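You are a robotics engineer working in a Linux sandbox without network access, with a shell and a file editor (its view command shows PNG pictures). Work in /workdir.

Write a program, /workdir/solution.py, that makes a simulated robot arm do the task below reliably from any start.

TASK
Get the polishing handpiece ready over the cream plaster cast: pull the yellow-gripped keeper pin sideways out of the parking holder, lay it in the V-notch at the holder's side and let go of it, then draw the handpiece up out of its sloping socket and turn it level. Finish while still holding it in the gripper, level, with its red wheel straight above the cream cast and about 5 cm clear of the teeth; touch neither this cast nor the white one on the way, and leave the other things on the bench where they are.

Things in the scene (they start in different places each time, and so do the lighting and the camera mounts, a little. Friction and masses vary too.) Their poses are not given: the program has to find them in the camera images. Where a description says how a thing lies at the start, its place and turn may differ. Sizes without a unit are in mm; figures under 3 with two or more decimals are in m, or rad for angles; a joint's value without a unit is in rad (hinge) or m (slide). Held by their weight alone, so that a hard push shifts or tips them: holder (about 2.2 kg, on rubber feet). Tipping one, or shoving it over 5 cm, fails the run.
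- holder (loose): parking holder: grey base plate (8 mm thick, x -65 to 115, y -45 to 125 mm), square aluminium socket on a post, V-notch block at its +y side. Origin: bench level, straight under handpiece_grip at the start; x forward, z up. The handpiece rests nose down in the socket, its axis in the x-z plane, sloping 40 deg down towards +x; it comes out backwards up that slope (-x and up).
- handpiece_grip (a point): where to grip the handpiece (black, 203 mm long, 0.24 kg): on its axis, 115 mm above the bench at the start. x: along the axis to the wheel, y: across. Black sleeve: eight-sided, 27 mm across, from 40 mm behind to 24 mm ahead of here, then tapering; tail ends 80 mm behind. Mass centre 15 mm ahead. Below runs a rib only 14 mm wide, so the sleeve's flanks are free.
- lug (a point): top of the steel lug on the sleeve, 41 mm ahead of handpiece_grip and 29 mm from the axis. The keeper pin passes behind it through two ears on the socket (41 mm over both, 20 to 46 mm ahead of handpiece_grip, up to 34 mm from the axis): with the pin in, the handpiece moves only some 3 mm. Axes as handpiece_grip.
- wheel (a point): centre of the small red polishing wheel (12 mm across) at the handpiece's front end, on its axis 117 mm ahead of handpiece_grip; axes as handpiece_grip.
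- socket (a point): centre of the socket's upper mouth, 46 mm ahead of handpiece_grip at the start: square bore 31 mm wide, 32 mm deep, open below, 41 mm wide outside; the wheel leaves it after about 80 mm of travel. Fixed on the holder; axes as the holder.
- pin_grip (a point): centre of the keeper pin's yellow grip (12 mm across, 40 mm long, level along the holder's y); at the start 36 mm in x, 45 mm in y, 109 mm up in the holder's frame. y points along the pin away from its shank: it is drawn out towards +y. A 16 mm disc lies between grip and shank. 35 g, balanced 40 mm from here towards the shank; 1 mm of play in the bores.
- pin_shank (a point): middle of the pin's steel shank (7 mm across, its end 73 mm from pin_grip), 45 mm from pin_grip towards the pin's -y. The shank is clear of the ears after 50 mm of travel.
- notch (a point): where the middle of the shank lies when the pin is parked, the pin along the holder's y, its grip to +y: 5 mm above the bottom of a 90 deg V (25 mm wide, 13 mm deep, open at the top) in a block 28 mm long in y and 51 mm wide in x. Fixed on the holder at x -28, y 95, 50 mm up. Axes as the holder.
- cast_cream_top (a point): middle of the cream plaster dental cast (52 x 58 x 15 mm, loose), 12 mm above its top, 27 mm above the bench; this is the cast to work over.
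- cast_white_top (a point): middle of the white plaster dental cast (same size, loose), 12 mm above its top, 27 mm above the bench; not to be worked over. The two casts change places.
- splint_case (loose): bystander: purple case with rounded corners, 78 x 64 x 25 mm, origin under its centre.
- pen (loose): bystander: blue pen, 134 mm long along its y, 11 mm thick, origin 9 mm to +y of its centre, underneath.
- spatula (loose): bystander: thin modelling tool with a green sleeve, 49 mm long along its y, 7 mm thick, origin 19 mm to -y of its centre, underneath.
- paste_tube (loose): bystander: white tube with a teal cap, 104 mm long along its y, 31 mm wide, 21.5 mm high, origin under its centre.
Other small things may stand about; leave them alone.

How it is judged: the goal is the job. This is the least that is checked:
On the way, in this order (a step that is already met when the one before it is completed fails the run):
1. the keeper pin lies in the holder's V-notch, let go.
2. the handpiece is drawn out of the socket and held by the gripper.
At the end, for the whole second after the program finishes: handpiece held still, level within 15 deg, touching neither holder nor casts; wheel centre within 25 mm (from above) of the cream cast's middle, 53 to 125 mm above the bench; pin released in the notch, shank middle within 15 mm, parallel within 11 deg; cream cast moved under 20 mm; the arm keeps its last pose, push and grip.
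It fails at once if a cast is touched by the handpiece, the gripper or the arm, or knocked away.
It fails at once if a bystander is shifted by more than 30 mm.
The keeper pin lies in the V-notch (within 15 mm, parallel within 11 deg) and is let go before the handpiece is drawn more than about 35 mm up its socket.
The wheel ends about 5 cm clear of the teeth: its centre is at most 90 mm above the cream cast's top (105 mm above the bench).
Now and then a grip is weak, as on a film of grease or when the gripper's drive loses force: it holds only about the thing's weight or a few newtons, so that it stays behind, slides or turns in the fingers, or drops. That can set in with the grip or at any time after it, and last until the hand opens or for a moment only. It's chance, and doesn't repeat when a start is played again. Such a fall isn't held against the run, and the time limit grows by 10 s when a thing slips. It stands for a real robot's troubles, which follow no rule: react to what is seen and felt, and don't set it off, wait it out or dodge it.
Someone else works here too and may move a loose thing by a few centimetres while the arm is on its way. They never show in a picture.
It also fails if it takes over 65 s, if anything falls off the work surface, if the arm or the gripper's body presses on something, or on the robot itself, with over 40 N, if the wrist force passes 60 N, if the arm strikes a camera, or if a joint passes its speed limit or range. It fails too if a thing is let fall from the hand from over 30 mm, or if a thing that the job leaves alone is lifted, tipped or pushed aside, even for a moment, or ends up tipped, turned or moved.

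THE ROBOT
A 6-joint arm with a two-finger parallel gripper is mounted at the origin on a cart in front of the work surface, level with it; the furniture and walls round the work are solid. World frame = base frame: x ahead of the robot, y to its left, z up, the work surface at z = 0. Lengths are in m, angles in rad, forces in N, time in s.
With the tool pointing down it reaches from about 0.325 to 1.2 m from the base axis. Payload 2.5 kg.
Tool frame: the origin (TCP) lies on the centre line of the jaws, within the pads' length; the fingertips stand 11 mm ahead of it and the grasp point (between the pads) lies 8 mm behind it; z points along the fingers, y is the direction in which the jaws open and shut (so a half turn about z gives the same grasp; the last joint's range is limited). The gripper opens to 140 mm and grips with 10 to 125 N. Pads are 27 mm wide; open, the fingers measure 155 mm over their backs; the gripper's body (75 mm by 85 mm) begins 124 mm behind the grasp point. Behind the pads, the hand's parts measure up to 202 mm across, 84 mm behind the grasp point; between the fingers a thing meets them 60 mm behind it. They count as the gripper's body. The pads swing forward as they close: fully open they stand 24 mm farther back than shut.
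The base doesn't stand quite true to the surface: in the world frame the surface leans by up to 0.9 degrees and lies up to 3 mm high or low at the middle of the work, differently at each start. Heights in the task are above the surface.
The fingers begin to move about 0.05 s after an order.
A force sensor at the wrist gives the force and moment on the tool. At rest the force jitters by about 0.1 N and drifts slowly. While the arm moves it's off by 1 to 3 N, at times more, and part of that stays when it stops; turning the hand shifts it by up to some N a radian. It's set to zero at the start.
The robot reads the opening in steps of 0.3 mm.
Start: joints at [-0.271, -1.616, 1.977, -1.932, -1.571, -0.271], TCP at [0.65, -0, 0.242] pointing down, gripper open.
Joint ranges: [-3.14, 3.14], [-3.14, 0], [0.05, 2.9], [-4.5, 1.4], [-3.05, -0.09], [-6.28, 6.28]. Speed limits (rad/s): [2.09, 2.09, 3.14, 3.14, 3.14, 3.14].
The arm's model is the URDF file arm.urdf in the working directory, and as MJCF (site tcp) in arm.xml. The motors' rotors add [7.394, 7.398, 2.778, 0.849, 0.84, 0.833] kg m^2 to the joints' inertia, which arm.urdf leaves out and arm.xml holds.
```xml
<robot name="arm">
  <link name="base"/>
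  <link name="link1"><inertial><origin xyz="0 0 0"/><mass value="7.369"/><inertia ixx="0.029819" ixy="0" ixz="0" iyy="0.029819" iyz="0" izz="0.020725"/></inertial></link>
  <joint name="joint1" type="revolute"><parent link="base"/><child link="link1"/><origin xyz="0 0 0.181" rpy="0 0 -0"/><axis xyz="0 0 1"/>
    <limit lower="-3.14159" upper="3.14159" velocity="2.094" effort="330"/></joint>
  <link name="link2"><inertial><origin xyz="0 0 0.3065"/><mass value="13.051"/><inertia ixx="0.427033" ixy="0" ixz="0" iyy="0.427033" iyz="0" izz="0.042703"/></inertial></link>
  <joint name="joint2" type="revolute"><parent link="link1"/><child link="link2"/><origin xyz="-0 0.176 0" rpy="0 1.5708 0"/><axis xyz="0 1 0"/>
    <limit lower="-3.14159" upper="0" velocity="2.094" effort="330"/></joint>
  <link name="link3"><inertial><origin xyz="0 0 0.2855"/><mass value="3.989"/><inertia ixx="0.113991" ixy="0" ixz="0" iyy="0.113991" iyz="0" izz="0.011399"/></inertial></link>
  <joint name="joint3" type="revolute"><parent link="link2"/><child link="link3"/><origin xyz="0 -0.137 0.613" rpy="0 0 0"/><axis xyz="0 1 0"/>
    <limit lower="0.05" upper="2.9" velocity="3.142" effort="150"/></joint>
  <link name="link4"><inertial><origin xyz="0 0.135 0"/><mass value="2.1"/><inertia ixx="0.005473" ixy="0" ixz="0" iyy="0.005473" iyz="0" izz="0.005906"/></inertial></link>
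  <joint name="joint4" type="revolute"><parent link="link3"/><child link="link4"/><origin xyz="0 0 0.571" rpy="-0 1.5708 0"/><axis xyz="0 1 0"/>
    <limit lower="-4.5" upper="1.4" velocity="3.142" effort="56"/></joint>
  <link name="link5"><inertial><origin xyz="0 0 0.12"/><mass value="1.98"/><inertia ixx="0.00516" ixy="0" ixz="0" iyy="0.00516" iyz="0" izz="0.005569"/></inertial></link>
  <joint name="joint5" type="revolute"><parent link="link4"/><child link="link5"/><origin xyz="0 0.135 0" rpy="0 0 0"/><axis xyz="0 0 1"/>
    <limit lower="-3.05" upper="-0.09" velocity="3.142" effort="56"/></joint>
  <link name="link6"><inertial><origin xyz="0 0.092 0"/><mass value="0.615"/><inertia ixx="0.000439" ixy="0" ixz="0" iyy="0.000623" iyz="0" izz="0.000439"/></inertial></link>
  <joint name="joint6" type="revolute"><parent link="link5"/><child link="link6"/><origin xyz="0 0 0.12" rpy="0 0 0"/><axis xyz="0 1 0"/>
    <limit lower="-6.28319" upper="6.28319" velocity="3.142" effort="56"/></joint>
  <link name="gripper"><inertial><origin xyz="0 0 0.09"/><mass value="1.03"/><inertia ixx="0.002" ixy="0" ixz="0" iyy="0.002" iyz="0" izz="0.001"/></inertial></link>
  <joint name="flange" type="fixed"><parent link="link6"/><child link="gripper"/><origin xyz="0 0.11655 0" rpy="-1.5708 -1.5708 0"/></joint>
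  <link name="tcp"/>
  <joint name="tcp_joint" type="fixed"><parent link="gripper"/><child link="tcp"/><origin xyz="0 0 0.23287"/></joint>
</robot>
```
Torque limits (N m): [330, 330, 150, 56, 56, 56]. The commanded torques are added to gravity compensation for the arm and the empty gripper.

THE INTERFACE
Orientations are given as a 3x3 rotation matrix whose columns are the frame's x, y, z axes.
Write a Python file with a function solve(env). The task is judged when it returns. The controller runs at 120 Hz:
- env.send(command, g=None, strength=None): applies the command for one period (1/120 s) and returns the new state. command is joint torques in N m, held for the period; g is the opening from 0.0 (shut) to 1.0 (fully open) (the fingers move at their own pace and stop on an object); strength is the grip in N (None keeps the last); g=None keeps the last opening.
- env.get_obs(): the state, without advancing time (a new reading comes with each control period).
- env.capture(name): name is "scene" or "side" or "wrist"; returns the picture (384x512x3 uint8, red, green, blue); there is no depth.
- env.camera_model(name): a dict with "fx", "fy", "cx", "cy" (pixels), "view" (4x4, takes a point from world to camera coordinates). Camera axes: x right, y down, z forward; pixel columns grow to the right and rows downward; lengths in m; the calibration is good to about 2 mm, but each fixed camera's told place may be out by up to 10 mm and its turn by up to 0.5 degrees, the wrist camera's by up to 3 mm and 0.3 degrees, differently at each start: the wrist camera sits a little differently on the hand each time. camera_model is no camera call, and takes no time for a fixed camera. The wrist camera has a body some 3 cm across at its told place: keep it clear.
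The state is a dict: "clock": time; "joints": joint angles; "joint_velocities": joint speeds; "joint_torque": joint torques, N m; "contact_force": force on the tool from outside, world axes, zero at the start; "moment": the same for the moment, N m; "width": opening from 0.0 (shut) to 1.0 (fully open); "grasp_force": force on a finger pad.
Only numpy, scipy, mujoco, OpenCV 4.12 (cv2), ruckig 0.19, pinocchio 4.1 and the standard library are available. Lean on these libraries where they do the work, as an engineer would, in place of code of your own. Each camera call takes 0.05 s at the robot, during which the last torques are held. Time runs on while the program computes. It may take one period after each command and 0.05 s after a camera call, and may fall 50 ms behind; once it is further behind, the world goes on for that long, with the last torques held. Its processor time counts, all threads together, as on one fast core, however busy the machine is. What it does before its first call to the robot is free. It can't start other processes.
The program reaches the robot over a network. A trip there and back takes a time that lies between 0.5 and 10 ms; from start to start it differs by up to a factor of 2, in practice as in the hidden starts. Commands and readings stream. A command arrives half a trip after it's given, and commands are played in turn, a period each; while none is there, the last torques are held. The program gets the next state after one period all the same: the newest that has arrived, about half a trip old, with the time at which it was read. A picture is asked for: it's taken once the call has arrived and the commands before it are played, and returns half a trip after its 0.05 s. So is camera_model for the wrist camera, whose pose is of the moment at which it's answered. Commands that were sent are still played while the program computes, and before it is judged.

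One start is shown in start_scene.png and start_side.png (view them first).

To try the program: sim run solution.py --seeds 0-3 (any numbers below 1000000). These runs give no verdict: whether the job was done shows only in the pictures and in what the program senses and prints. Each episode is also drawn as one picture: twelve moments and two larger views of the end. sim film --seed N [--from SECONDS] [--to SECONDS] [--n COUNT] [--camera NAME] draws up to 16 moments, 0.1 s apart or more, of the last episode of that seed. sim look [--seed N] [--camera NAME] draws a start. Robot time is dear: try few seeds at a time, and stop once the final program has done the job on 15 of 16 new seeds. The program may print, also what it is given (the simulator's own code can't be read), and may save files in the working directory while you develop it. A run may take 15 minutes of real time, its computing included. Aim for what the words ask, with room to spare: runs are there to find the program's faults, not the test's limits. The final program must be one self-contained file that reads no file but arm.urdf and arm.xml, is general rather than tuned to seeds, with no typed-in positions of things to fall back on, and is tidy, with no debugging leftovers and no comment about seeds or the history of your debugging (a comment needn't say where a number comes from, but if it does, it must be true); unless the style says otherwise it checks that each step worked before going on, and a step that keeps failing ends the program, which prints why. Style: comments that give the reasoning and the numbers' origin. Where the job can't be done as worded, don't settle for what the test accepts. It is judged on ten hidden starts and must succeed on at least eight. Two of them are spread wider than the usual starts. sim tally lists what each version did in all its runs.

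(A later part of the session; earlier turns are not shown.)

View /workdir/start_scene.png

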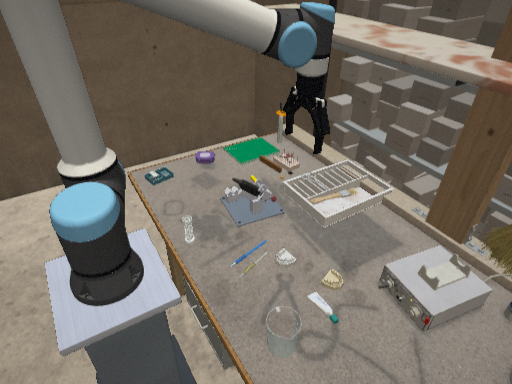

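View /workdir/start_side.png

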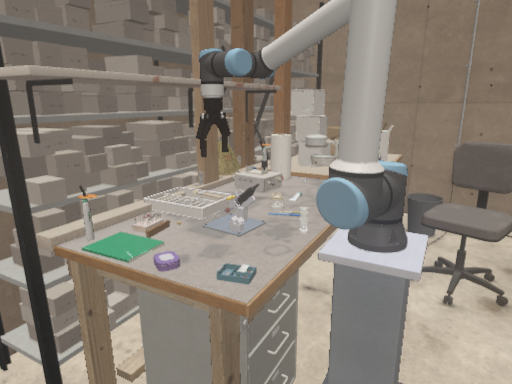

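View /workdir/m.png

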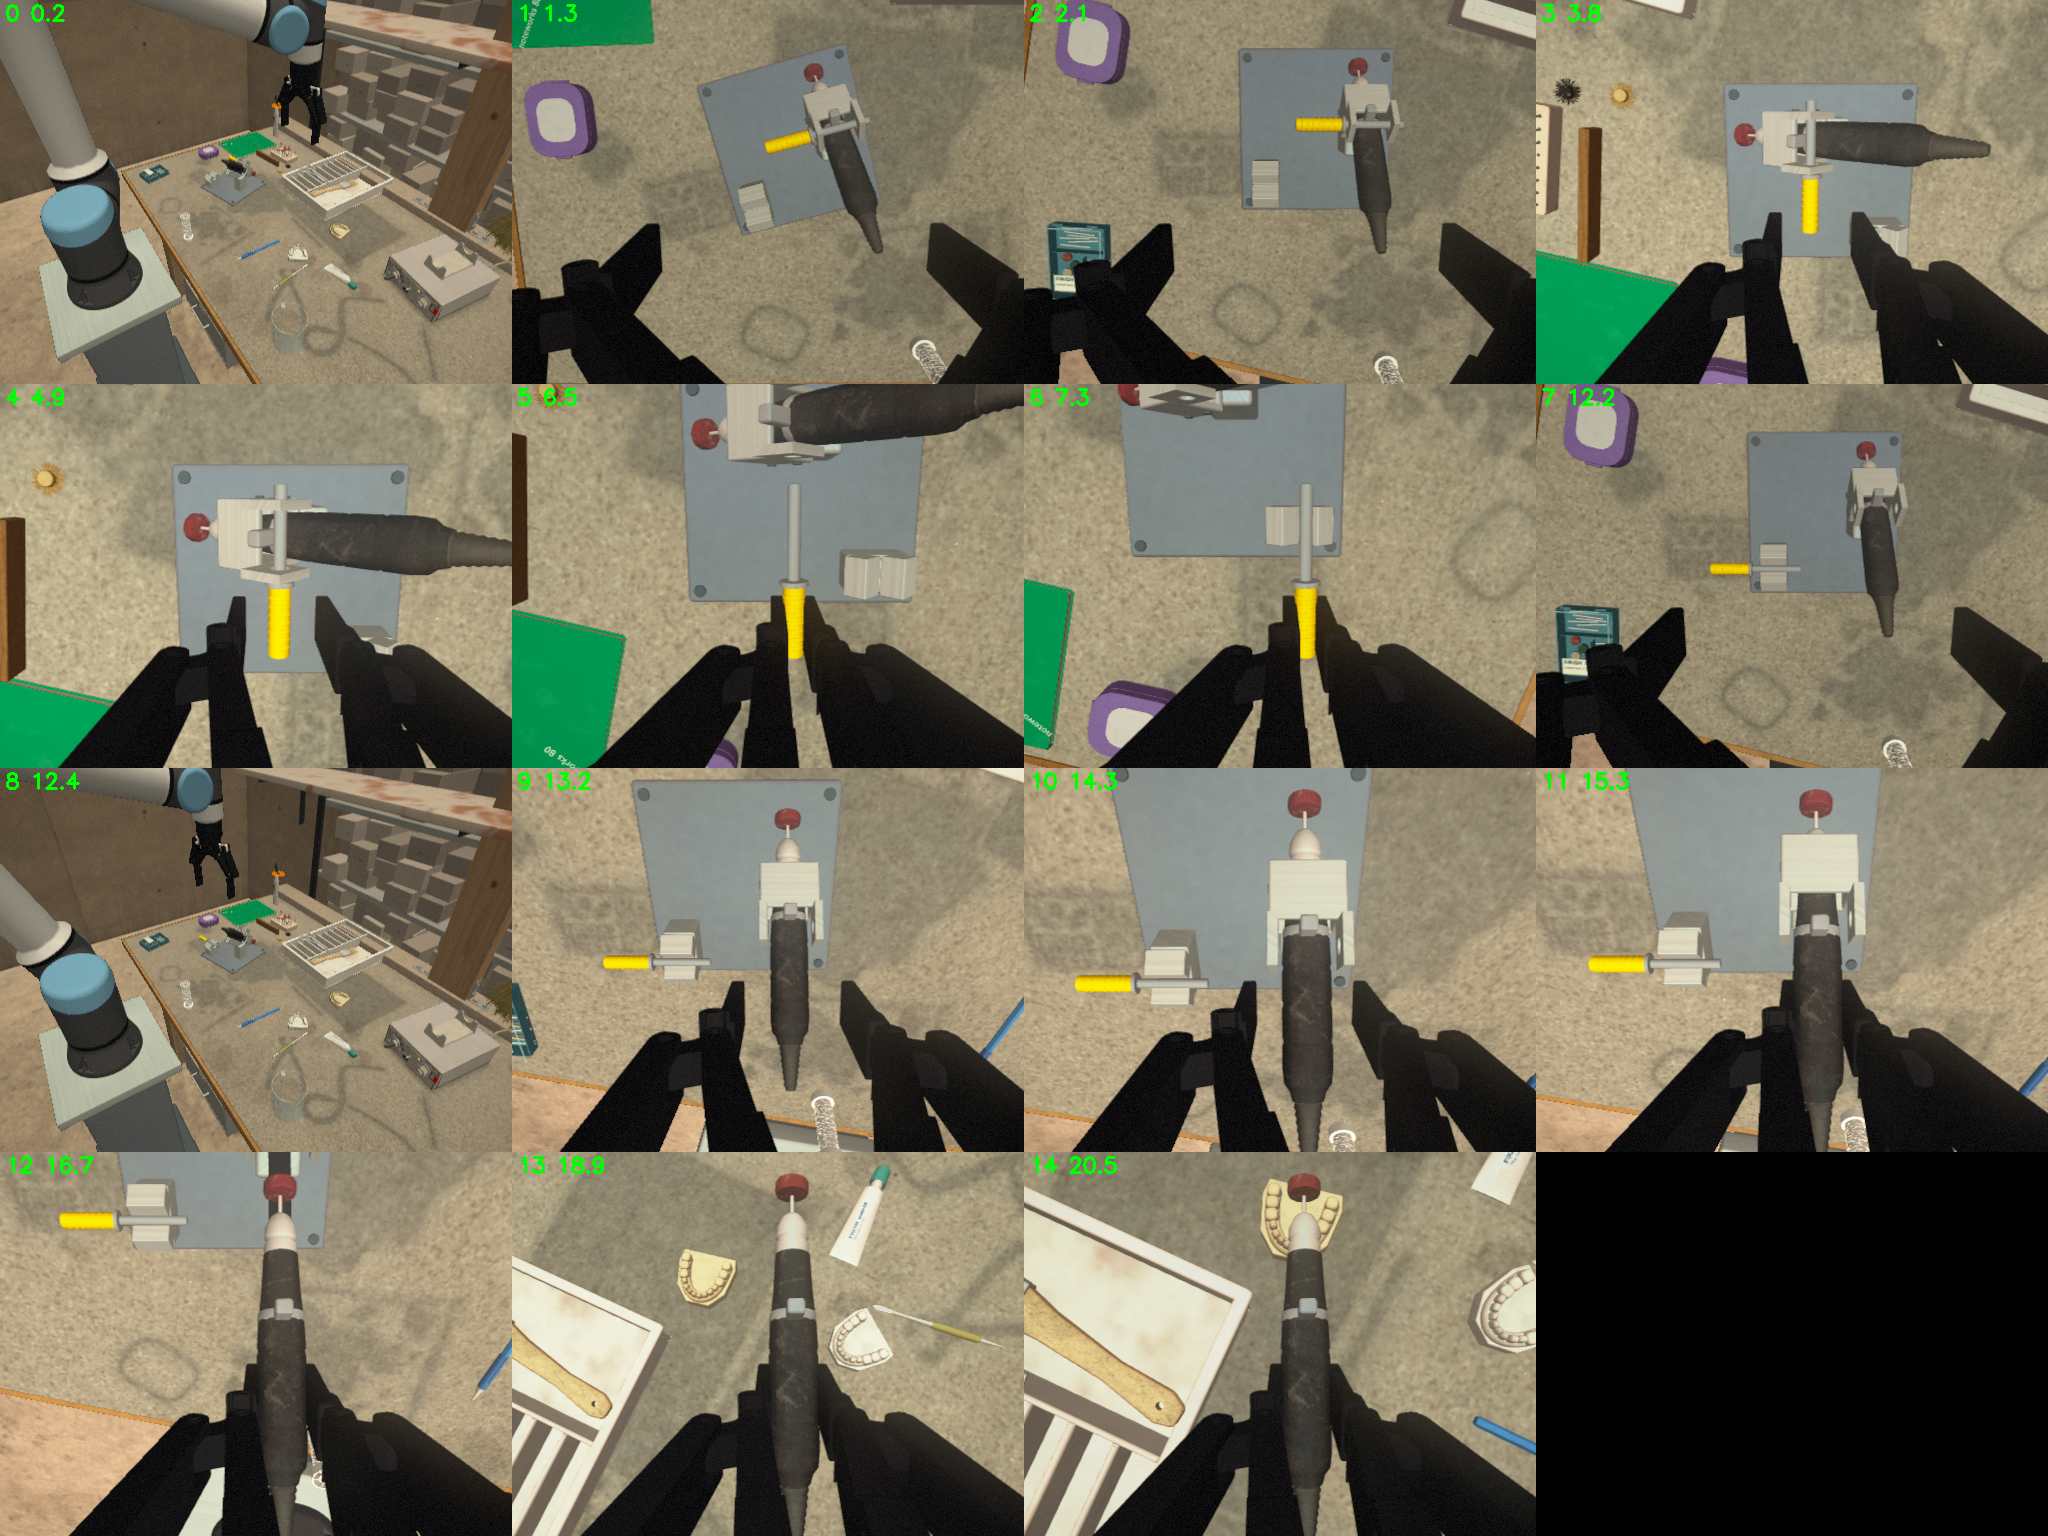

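```bash
cd /workdir; sim run dev/rec.py --seeds 2-7
```

View /workdir/pics/film_5_1.png

```text
seed 2: ran (38.41 s)
  peaks (forces smoothed over 0.04 s; joint_speed as a share of its limit): {'wrist_N': 19.58, 'joint_speed': 0.55}
  printed:
      1.3 s  holder at [0.499 0.13 ], turned -14 deg
      7.2 s  pin in hand: slid -0 mm, shank contrast 79
     12.1 s  pin lies in the notch, +0 mm along it
     23.1 s  handpiece: it slipped and was laid down
     25.2 s  pin lies in the notch, +1 mm along it
     27.9 s  handpiece lies loose, wheel at [0.348 0.102 0.016], axis [ 0.   -1.    0.02]
     33.8 s  handpiece is clear and held
     37.0 s  wheel 3 mm from the cast's middle, 73 mm above the bench, handpiece +0 deg from level
     37.0 s  done
    /workdir/dev/data/r216826531.pkl
seed 3: ran (26.07 s)
  peaks (forces smoothed over 0.04 s; joint_speed as a share of its limit): {'wrist_N': 6.04, 'joint_speed': 0.53}
  printed:
      1.3 s  holder at [0.51  0.137], turned 3 deg
      6.2 s  pin: it stayed in the ears
     11.6 s  pin in hand: slid +0 mm, shank contrast 87
     16.5 s  pin lies in the notch, +1 mm along it
     21.7 s  handpiece is clear and held
     24.7 s  wheel 5 mm from the cast's middle, 72 mm above the bench, handpiece -0 deg from level
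     24.7 s  done
    /workdir/dev/data/r216773147.pkl
seed 4: ran (21.4 s)
  peaks (forces smoothed over 0.04 s; joint_speed as a share of its limit): {'wrist_N': 6.66, 'joint_speed': 0.79}
  printed:
      1.1 s  holder at [0.518 0.061], turned -14 deg
      7.0 s  pin in hand: slid +0 mm, shank contrast 56
     11.9 s  pin lies in the notch, +1 mm along it
     17.2 s  handpiece is clear and held
     20.0 s  wheel 10 mm from the cast's middle, 74 mm above the bench, handpiece +0 deg from level
     20.0 s  done
    /workdir/dev/data/r216764716.pkl
seed 5: ran (21.57 s)
  peaks (forces smoothed over 0.04 s; joint_speed as a share of its limit): {'wrist_N': 6.33, 'joint_speed': 0.53}
  printed:
      1.3 s  holder at [0.456 0.085], turned -8 deg
      7.1 s  pin in hand: slid +0 mm, shank contrast 98
     11.9 s  pin lies in the notch, +1 mm along it
     17.2 s  handpiece is clear and held
     20.2 s  wheel 2 mm from the cast's middle, 75 mm above the bench, handpiece +1 deg from level
     20.2 s  done
    /workdir/dev/data/r216763084.pkl
seed 6: ran (27.02 s)
  peaks (forces smoothed over 0.04 s; joint_speed as a share of its limit): {'wrist_N': 5.83, 'joint_speed': 0.66}
  printed:
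      1.1 s  holder at [ 0.483 -0.046], turned -4 deg
      6.8 s  pin in hand: slid +0 mm, shank contrast 86
     11.7 s  pin lies in the notch, +1 mm along it
     16.5 s  handpiece: it slipped and was put back in the socket
     17.6 s  pin lies in the notch, +1 mm along it
     22.9 s  handpiece is clear and held
     25.6 s  wheel 1 mm from the cast's middle, 72 mm above the bench, handpiece -0 deg from level
     25.6 s  done
    /workdir/dev/data/r216882670.pkl
seed 7: ran (21.64 s)
  peaks (forces smoothed over 0.04 s; joint_speed as a share of its limit): {'wrist_N': 5.54, 'joint_speed': 0.7}
  printed:
      1.2 s  holder at [0.461 0.056], turned -9 deg
      7.1 s  pin in hand: slid +0 mm, shank contrast 50
     11.9 s  pin lies in the notch, +0 mm along it
     17.2 s  handpiece is clear and held
     20.2 s  wheel 1 mm from the cast's middle, 71 mm above the bench, handpiece -1 deg from level
     20.2 s  done
    /workdir/dev/data/r216852124.pkl
seed 2 drawn, picture: /workdir/pics/film_11_2.png
seed 3 drawn, picture: /workdir/pics/film_11_3.png
seed 4 drawn, picture: /workdir/pics/film_11_4.png
seed 5 drawn, picture: /workdir/pics/film_11_5.png
seed 6 drawn, picture: /workdir/pics/film_11_6.png
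seed 7 drawn, picture: /workdir/pics/film_11_7.png
6 run
```

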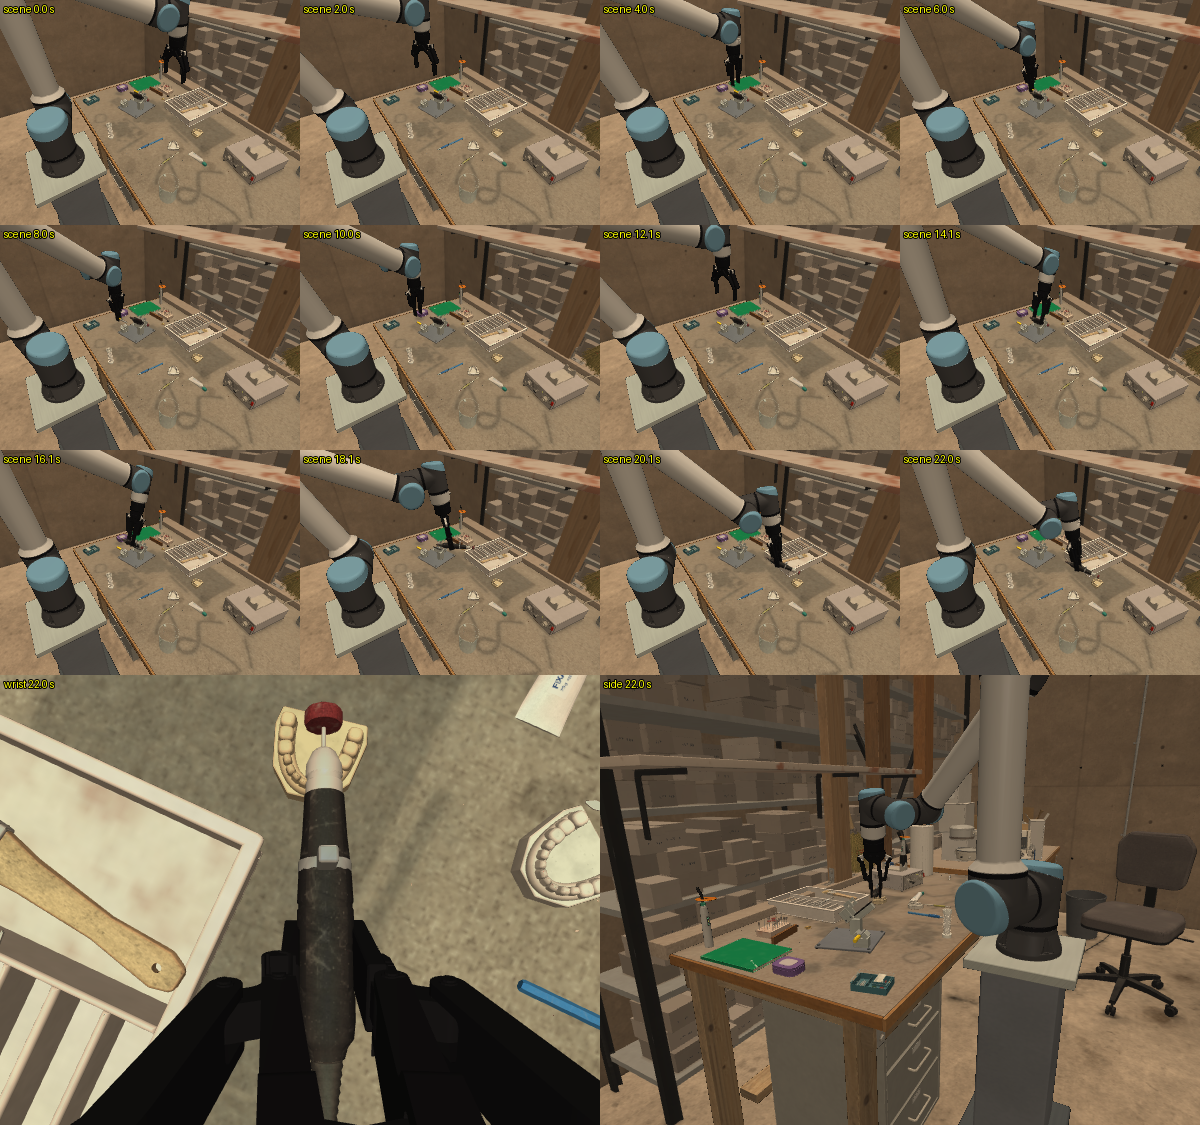

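```bash
cd /workdir; python dev/sheet.py dev/data/r216826531.pkl 'range(10,26)'; cp m.png m2.png;  python dev/sheet.py dev/data/r216764716.pkl 'range(11,15)'; python dev/lg.py dev/data/r216826531.pkl '[(15.3,23.1)]' 12;  python dev/lg.py dev/data/r216773147.pkl '[(4.9,6)]' 6;  python dev/lg.py dev/data/r216882670.pkl '[(14,16)]' 8
```

View /workdir/m2.png

View /workdir/m.png

```text
15.32 [0. 0. 0.] [0. 0. 0.] [0. 0. 0.] 24.6 59.8
15.42 [-0.1 -0.  -0. ] [ 3.9 -0.   2.3] [0.03 1.18 0.02] 24.6 59.7
15.52 [-4.6 -0.  -1.7] [4.1 0.3 2.5] [0.08 1.26 0.01] 24.6 59.7
15.62 [-14.2  -0.   -5.1] [3.3 0.7 1.7] [0.09 1.04 0.01] 24.6 59.6
15.72 [-23.6   0.   -8.6] [ 3.6 -0.1  2.1] [0.04 1.02 0.01] 24.6 59.6
15.82 [-33.1   0.  -12. ] [ 2.2 -0.4  2.2] [0.08 0.81 0.01] 24.6 59.6
15.92 [-43.    0.  -15.1] [ 0.7 -1.   3.9] [0.08 0.24 0.01] 24.6 59.5
16.02 [-52.8   0.  -18.2] [0.4 0.6 3.9] [ 0.1  -0.05  0.  ] 24.6 59.4
16.12 [-62.4   0.  -21.4] [-0.2 -0.1  4.5] [ 0.07 -0.02 -0.  ] 24.6 59.4
16.22 [-71.8   0.  -24.7] [0.3 0.3 4.2] [ 0.11 -0.01  0.01] 24.6 59.5
16.32 [-81.2  -0.  -28.1] [ 0.2 -0.   3.9] [ 0.07 -0.01  0.01] 24.6 58.7
16.42 [-87.9  -0.  -30.5] [-0.7  0.2  3. ] [ 0.05 -0.23  0.01] 26.2 21.5
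16.52 [-87.9  -0.  -30.5] [-2.   0.2  2.6] [ 0.04 -0.79  0.01] 26.6 20.2
16.62 [-85.4  -0.  -29.4] [-30.    0.9 -16. ] [ -0.35 -10.45   0.09] 24.3 65.5
16.72 [-85.6  -0.1 -29.3] [-13.3   0.3  -2.7] [ 0.02 -4.58  0.04] 24.3 64.2
16.82 [-86.   -0.1 -29.8] [2.8 0.5 4.9] [0.08 0.63 0.  ] 24.3 63.8
16.92 [-90.2   0.  -32.8] [-1.8  0.   2.1] [ 0.15 -0.38  0.  ] 24.3 63.7
17.02 [-89.9   0.1 -32.7] [ 0.7 -0.1  4. ] [0.11 0.01 0.  ] 24.3 63.7
17.17 [-89.8   0.  -32.8] [0.5 0.2 5.4] [0.09 0.09 0.  ] 24.3 63.7
17.27 [-92.8   0.  -38.5] [ 1.1 -0.4  6.1] [0.08 0.08 0.01] 24.3 63.7
17.37 [-98.   -0.  -52.3] [-0.3 -1.3  2.9] [ 0.1  -0.11  0.01] 24.3 63.7
17.47 [-100.4   -0.   -58.4] [-0.3  0.1  3.6] [ 0.09 -0.12  0.  ] 24.3 63.7
17.57 [-100.5    0.   -58. ] [ 1.2 -0.3  4.3] [ 0.11  0.1  -0.  ] 24.3 63.7
17.67 [-102.3   -0.3  -57.2] [ 0.7 -0.   4.7] [ 0.11  0.1  -0.01] 24.3 63.8
17.77 [-106.6   -1.   -55.6] [0.9 0.7 5.3] [0.06 0.02 0.02] 24.3 63.8
17.87 [-113.3   -2.2  -53.2] [0.1 0.4 3.7] [-0.05 -0.14  0.04] 24.3 63.8
17.97 [-120.9   -3.4  -50.5] [-0.6  1.1  4.4] [-0.09 -0.3   0.06] 24.3 63.8
18.07 [-128.3   -4.6  -47.7] [-0.7  0.8  3.5] [-0.07 -0.47  0.08] 24.3 63.8
18.17 [-135.8   -5.9  -45. ] [-0.   1.6  3.8] [-0.13 -0.54  0.08] 24.3 63.8
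18.27 [-143.2   -7.1  -42.3] [-1.1  1.3  4.1] [-0.1  -0.7   0.06] 24.3 63.8
18.37 [-150.7   -8.3  -39.6] [-1.5  1.9  3.3] [-0.07 -0.83  0.05] 24.3 63.8
18.47 [-158.1   -9.6  -36.8] [-2.1  0.3  3.8] [ 0.01 -1.02  0.  ] 24.3 63.8
18.57 [-164.1  -10.6  -34.7] [-2.9  0.   5.4] [ 0.1  -1.17 -0.02] 24.3 63.8
18.67 [-167.5  -11.1  -33.4] [-2.7  1.1  4.6] [ 0.14 -1.23 -0.04] 24.3 63.8
18.77 [-168.5  -11.3  -33.1] [-2.6  0.8  4.6] [ 0.12 -1.16 -0.03] 24.3 63.8
18.87 [-168.5  -11.3  -33.1] [-2.4  0.8  4.4] [ 0.1  -1.08 -0.02] 24.3 63.8
18.97 [-167.9  -11.3  -31.7] [-3.3  0.4  2.2] [ 0.14 -1.08 -0.04] 24.3 63.8
19.07 [-163.9  -11.3  -20.3] [-3.   1.4  4.9] [ 0.12 -1.08 -0.03] 24.3 63.8
19.17 [-158.7  -11.3   -5.9] [-2.9  0.9  4.2] [ 0.1  -1.09 -0.03] 24.3 63.8
19.27 [-153.5  -11.3    8.2] [-2.4  2.   4.2] [ 0.1  -1.09 -0.03] 24.3 63.8
19.37 [-148.4  -11.3   22.2] [-2.5  0.8  4.7] [ 0.13 -1.11 -0.04] 24.3 63.8
19.47 [-143.2  -11.3   36.2] [-2.5  0.9  4. ] [ 0.12 -1.09 -0.04] 24.3 63.8
19.57 [-138.   -11.3   50.3] [-2.1  1.2  4.6] [ 0.11 -1.08 -0.03] 24.3 63.8
19.67 [-133.1  -11.3   64. ] [-1.3  1.5  6. ] [ 0.09 -1.08 -0.05] 24.3 63.8
19.77 [-131.1  -11.3   69.3] [-1.8  0.9  5.3] [ 0.1  -1.11 -0.04] 24.3 63.7
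19.87 [-131.1  -11.3   69. ] [-2.5  0.9  4.5] [ 0.1  -1.08 -0.03] 24.3 63.7
19.97 [-130.6  -11.3   70.2] [-2.6  0.9  4.1] [ 0.14 -1.08 -0.04] 24.3 63.7
20.07 [-129.   -11.3   75.2] [-2.5  1.2  4.2] [ 0.09 -1.1  -0.04] 24.3 63.7
20.17 [-127.2  -11.3   79.9] [-2.6  1.2  4.5] [ 0.11 -1.1  -0.04] 24.3 63.7
20.27 [-125.5  -11.3   84.6] [-2.4  0.8  4.9] [ 0.08 -1.1  -0.02] 24.3 63.7
20.37 [-123.8  -11.3   89.3] [-2.5  1.3  4.9] [ 0.09 -1.08 -0.03] 24.3 63.7
20.47 [-122.1  -11.3   94. ] [-2.7  0.8  4.4] [ 0.1  -1.12 -0.03] 24.3 63.7
20.57 [-120.3  -11.3   98.7] [-2.4  1.   5. ] [ 0.14 -1.12 -0.05] 24.3 63.7
20.67 [-118.6  -11.3  103.4] [-2.2  0.9  4.2] [ 0.08 -1.1  -0.02] 24.3 63.7
20.77 [-117.5  -11.3  106.8] [-2.1  1.   5.3] [ 0.1  -1.1  -0.03] 24.3 63.7
20.87 [-117.4  -11.3  106.6] [-2.4  1.4  4.2] [ 0.1  -1.07 -0.03] 24.3 63.7
20.97 [-117.7  -13.2  107.2] [-1.6  3.5  3.2] [-0.22 -0.98  0.09] 24.3 63.7
21.07 [-119.1  -22.3  109.9] [-2.8  0.3  4.2] [ 0.17 -1.1  -0.05] 24.3 63.7
21.17 [-120.   -28.4  111.7] [-2.8 -0.   4.6] [ 0.34 -1.14 -0.12] 24.3 63.7
21.27 [-120.   -28.2  111.7] [-2.8  1.3  4.6] [ 0.1  -1.13 -0.04] 24.3 63.7
21.37 [-119.8  -28.9  112.3] [-2.8  2.8  2.9] [-0.17 -1.02  0.07] 24.3 63.7
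21.47 [-119.4  -35.5  118.3] [-2.7  1.5  4.6] [ 0.11 -1.09 -0.04] 24.3 63.7
21.57 [-118.8  -42.5  124.4] [-4.8  1.8  0.5] [-0.87 -1.05  0.37] 24.3 64.1
21.67 [-118.2  -43.7  124.9] [-6.8  1.5 -3.2] [-0.75 -1.4   0.44] 24.3 64.4
21.77 [-118.3  -43.8  124.9] [-6.   2.2 -3.6] [-0.96 -1.15  0.45] 24.3 64.3
21.87 [-117.1  -45.6  129.4] [-6.7  0.3 -6.7] [-0.43 -1.1   0.2 ] 24.3 64.5
21.97 [-114.5  -48.8  139. ] [-6.2  0.8 -4.9] [-0.39 -0.9   0.13] 24.3 64.3
22.07 [-112.3  -51.2  147.3] [-4.  -0.7 -3.2] [-0.39 -0.6   0.01] 24.3 64.3
22.17 [-112.   -51.4  148.2] [-5.2 -0.6 -4.6] [-0.32 -0.68  0.01] 24.3 64.4
22.27 [-112.8  -51.1  149. ] [-3.4  1.3  2.3] [ 0.06 -1.13 -0.02] 40.2 0.0
22.37 [-113.3  -51.   149.6] [-3.3  1.2  2.3] [ 0.06 -1.11 -0.  ] 49.9 0.0
22.47 [-113.   -51.1  149.2] [-3.   1.3  2.3] [ 0.07 -1.06 -0.02] 49.9 0.0
22.57 [-112.7  -51.1  148.9] [-3.   1.5  3. ] [ 0.06 -1.09 -0.03] 49.9 0.0
22.67 [-114.4  -51.1  143.7] [-2.3  1.2  4.9] [ 0.07 -1.08 -0.03] 49.9 0.0
22.77 [-121.1  -51.2  124.8] [-3.8  1.7  4.3] [ 0.07 -1.1  -0.02] 49.9 0.0
22.87 [-130.9  -51.2   97.7] [-4.1  1.5  1. ] [ 0.06 -1.08 -0.02] 49.9 0.0
22.97 [-138.   -51.1   78.4] [-4.5  1.5  0.9] [ 0.08 -1.09 -0.03] 49.9 0.0
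23.07 [-140.   -51.1   73.1] [-3.8  1.1  1.5] [ 0.06 -1.09 -0.03] 49.9 0.0

4.91 [0. 0. 0.] [0. 0. 0.] [0. 0. 0.] 10.0 27.1
4.96 [0. 0. 0.] [ 0.2 -0.   0.4] [-0.03 -0.01  0.01] 10.0 27.1
5.01 [ 0.  -0.  -0.1] [ 0.3 -0.   0.7] [-0.03 -0.02  0.01] 10.0 27.1
5.06 [ 0.   0.  -0.1] [-0.   0.   0.7] [-0.05 -0.12  0.  ] 10.0 27.0
5.11 [-0.  0. -0.] [ 0.3 -0.3  0.4] [ 0.06 -0.09 -0.01] 10.0 27.1
5.16 [-0.   0.1  0. ] [ 0.3 -0.4  1.5] [ 0.08 -0.08 -0.  ] 11.7 4.8
5.21 [0.  0.1 0.1] [ 0.1 -0.4  1.4] [ 0.1  -0.1  -0.01] 11.7 2.8
5.26 [0.  0.1 0.1] [ 0.1 -0.5  1.3] [ 0.1  -0.07 -0.01] 11.7 2.6
5.31 [-0.   0.1  0.1] [ 0.2 -0.6  1.4] [ 0.1  -0.03 -0.  ] 11.7 2.5
5.36 [-0.   0.1  0.1] [ 0.1 -0.8  1.6] [ 0.15 -0.07 -0.01] 15.6 0.0
5.41 [0.  0.1 0.1] [ 0.1 -0.9  1.6] [ 0.18 -0.06 -0.01] 27.9 0.0
5.46 [0.  0.1 0.1] [ 0.2 -0.7  1.2] [ 0.17 -0.05 -0.01] 38.9 0.0
5.51 [0.  0.1 0.1] [ 0.3 -0.7  1.7] [ 0.16 -0.05 -0.01] 39.9 0.0
5.56 [-0.   0.1  0. ] [ 0.1 -1.1  1.4] [ 0.18 -0.06 -0.02] 39.9 0.0
5.61 [-0.   0.1  0.1] [ 0.1 -0.7  1.6] [ 0.13 -0.06 -0.02] 39.9 0.0
5.66 [-0.  0.  0.] [ 0.2 -0.9  1.4] [ 0.18 -0.05 -0.02] 39.9 0.0
5.71 [0.  0.1 0. ] [-0.  -0.8  2. ] [ 0.15 -0.05 -0.02] 39.9 0.0
5.76 [ 0.   0.1 -1. ] [ 0.3 -1.1  3.2] [ 0.18 -0.03 -0.01] 39.9 0.0
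5.81 [ 0.   0.1 -5.2] [ 0.1 -0.7  3.9] [ 0.15 -0.05 -0.01] 39.9 0.0
5.86 [ -0.    0.1 -13.3] [ 0.4 -0.8  4.2] [ 0.17 -0.04 -0.01] 39.9 0.0
5.91 [ -0.    0.  -25.1] [-0.3  0.7  3.1] [ 0.17 -0.08 -0.01] 39.9 0.0
5.96 [ -0.   -0.1 -39.5] [ 0.2 -1.3  1.4] [ 0.19 -0.04 -0.03] 39.9 0.0

14.01 [0. 0. 0.] [0. 0. 0.] [0. 0. 0.] 55.1 0.0
14.07 [-0. -0.  0.] [-0.4  0.  -0. ] [ 0.02 -0.02  0.  ] 55.1 0.0
14.14 [ 0.  -0.   0.1] [-0.2 -0.1  0.3] [ 0.03 -0.03  0.  ] 40.8 0.0
14.21 [ 0.1 -0.  -0.1] [ -6.6  -1.4 -15.5] [ 0.31 -2.09 -0.01] 25.3 47.7
14.28 [ 0.1 -0.  -0.2] [-0.6 -0.2 -1.5] [ 0.04 -0.06 -0.  ] 24.6 60.0
14.34 [ 0.1 -0.  -0.2] [-1.2 -0.7 -2.3] [ 0.17 -0.3   0.  ] 24.6 60.1
14.41 [ 0.1 -0.1 -0.2] [-1.3 -0.9 -2.3] [ 0.21 -0.24 -0.01] 24.6 60.1
14.47 [ 0.1 -0.  -0.2] [-1.  -0.8 -2.9] [ 0.16 -0.24 -0.  ] 24.6 60.2
14.54 [-1.1 -0.1 -0.7] [ 4.7 -0.2  1.6] [0.   1.29 0.01] 24.6 59.8
14.61 [-6.3 -0.1 -2.6] [ 3.  -0.   0.6] [0.04 0.93 0.01] 24.6 59.8
14.68 [-11.9  -0.2  -4.6] [ 1.   0.1 -0.1] [ 0.05  0.69 -0.01] 24.6 59.8
14.74 [-13.6  -0.1  -5.2] [ 1.4 -0.4  0.5] [ 0.07  0.8  -0.01] 24.6 59.8
14.81 [-13.6  -0.1  -5.2] [ 1.6 -0.5 -0.3] [0.13 0.6  0.  ] 24.6 59.9
14.88 [-13.6  -0.1  -5.2] [ 2.4 -0.4 -0.3] [ 0.09  0.91 -0.  ] 24.6 59.9
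14.99 [-13.6  -0.1  -5.2] [ 1.5 -0.7 -1.1] [ 0.18  0.65 -0.  ] 24.6 60.1
15.06 [-13.9  -0.1  -5.1] [ 1.5 -0.1 -0.6] [0.09 0.62 0.01] 26.2 24.0
15.12 [-14.   -0.1  -5.1] [ 1.9 -0.9 -0. ] [0.19 0.68 0.01] 26.6 20.2
15.19 [-14.   -0.1  -5. ] [-1.4 -0.5 -2.1] [ 0.14 -0.32  0.01] 26.6 19.8
15.26 [-11.7   0.   -4.1] [-0.6 -0.7 -1.9] [ 0.07 -0.2  -0.  ] 26.6 19.9
15.32 [-7.9  0.1 -2.7] [-0.8 -0.4 -1.8] [ 0.05 -0.1   0.  ] 26.6 19.9
15.39 [-4.2  0.1 -1.3] [-0.3 -0.7 -1.7] [ 0.04 -0.1   0.01] 26.6 19.9
15.46 [-0.9  0.1 -0.1] [ 0.6 -0.1 -1.4] [0.03 0.17 0.  ] 26.6 19.9
15.53 [-0.3  0.1  0.1] [ 0.3  0.  -0.7] [-0.07  0.24  0.02] 26.6 19.8
15.59 [-0.2  0.1 -0.1] [-0.5 -0.1  0.3] [ 0.02 -0.    0.01] 28.8 0.0
15.66 [-0.3 -0.   0.2] [-0.5 -0.5 -0. ] [ 0.04 -0.04  0.01] 45.0 0.0
15.72 [-0.4 -0.1  0.3] [-0.2 -0.5 -0.2] [ 0.05 -0.01  0.02] 54.8 0.0
15.79 [-0.3 -0.1  0.3] [-0.4 -0.5 -0.4] [ 0.03 -0.02 -0.01] 55.1 0.0
15.86 [-0.2 -0.1  0.3] [-0.3 -0.2 -0. ] [ 0.01 -0.02  0.  ] 55.1 0.0
15.93 [-0.2 -0.1  0.2] [-0.1 -0.3  0.3] [ 0.05 -0.01  0.01] 55.1 0.0
15.99 [-0.1 -0.1 -0.9] [-0.3 -0.5  2.1] [ 0.04 -0.03  0.  ] 55.1 0.0
```

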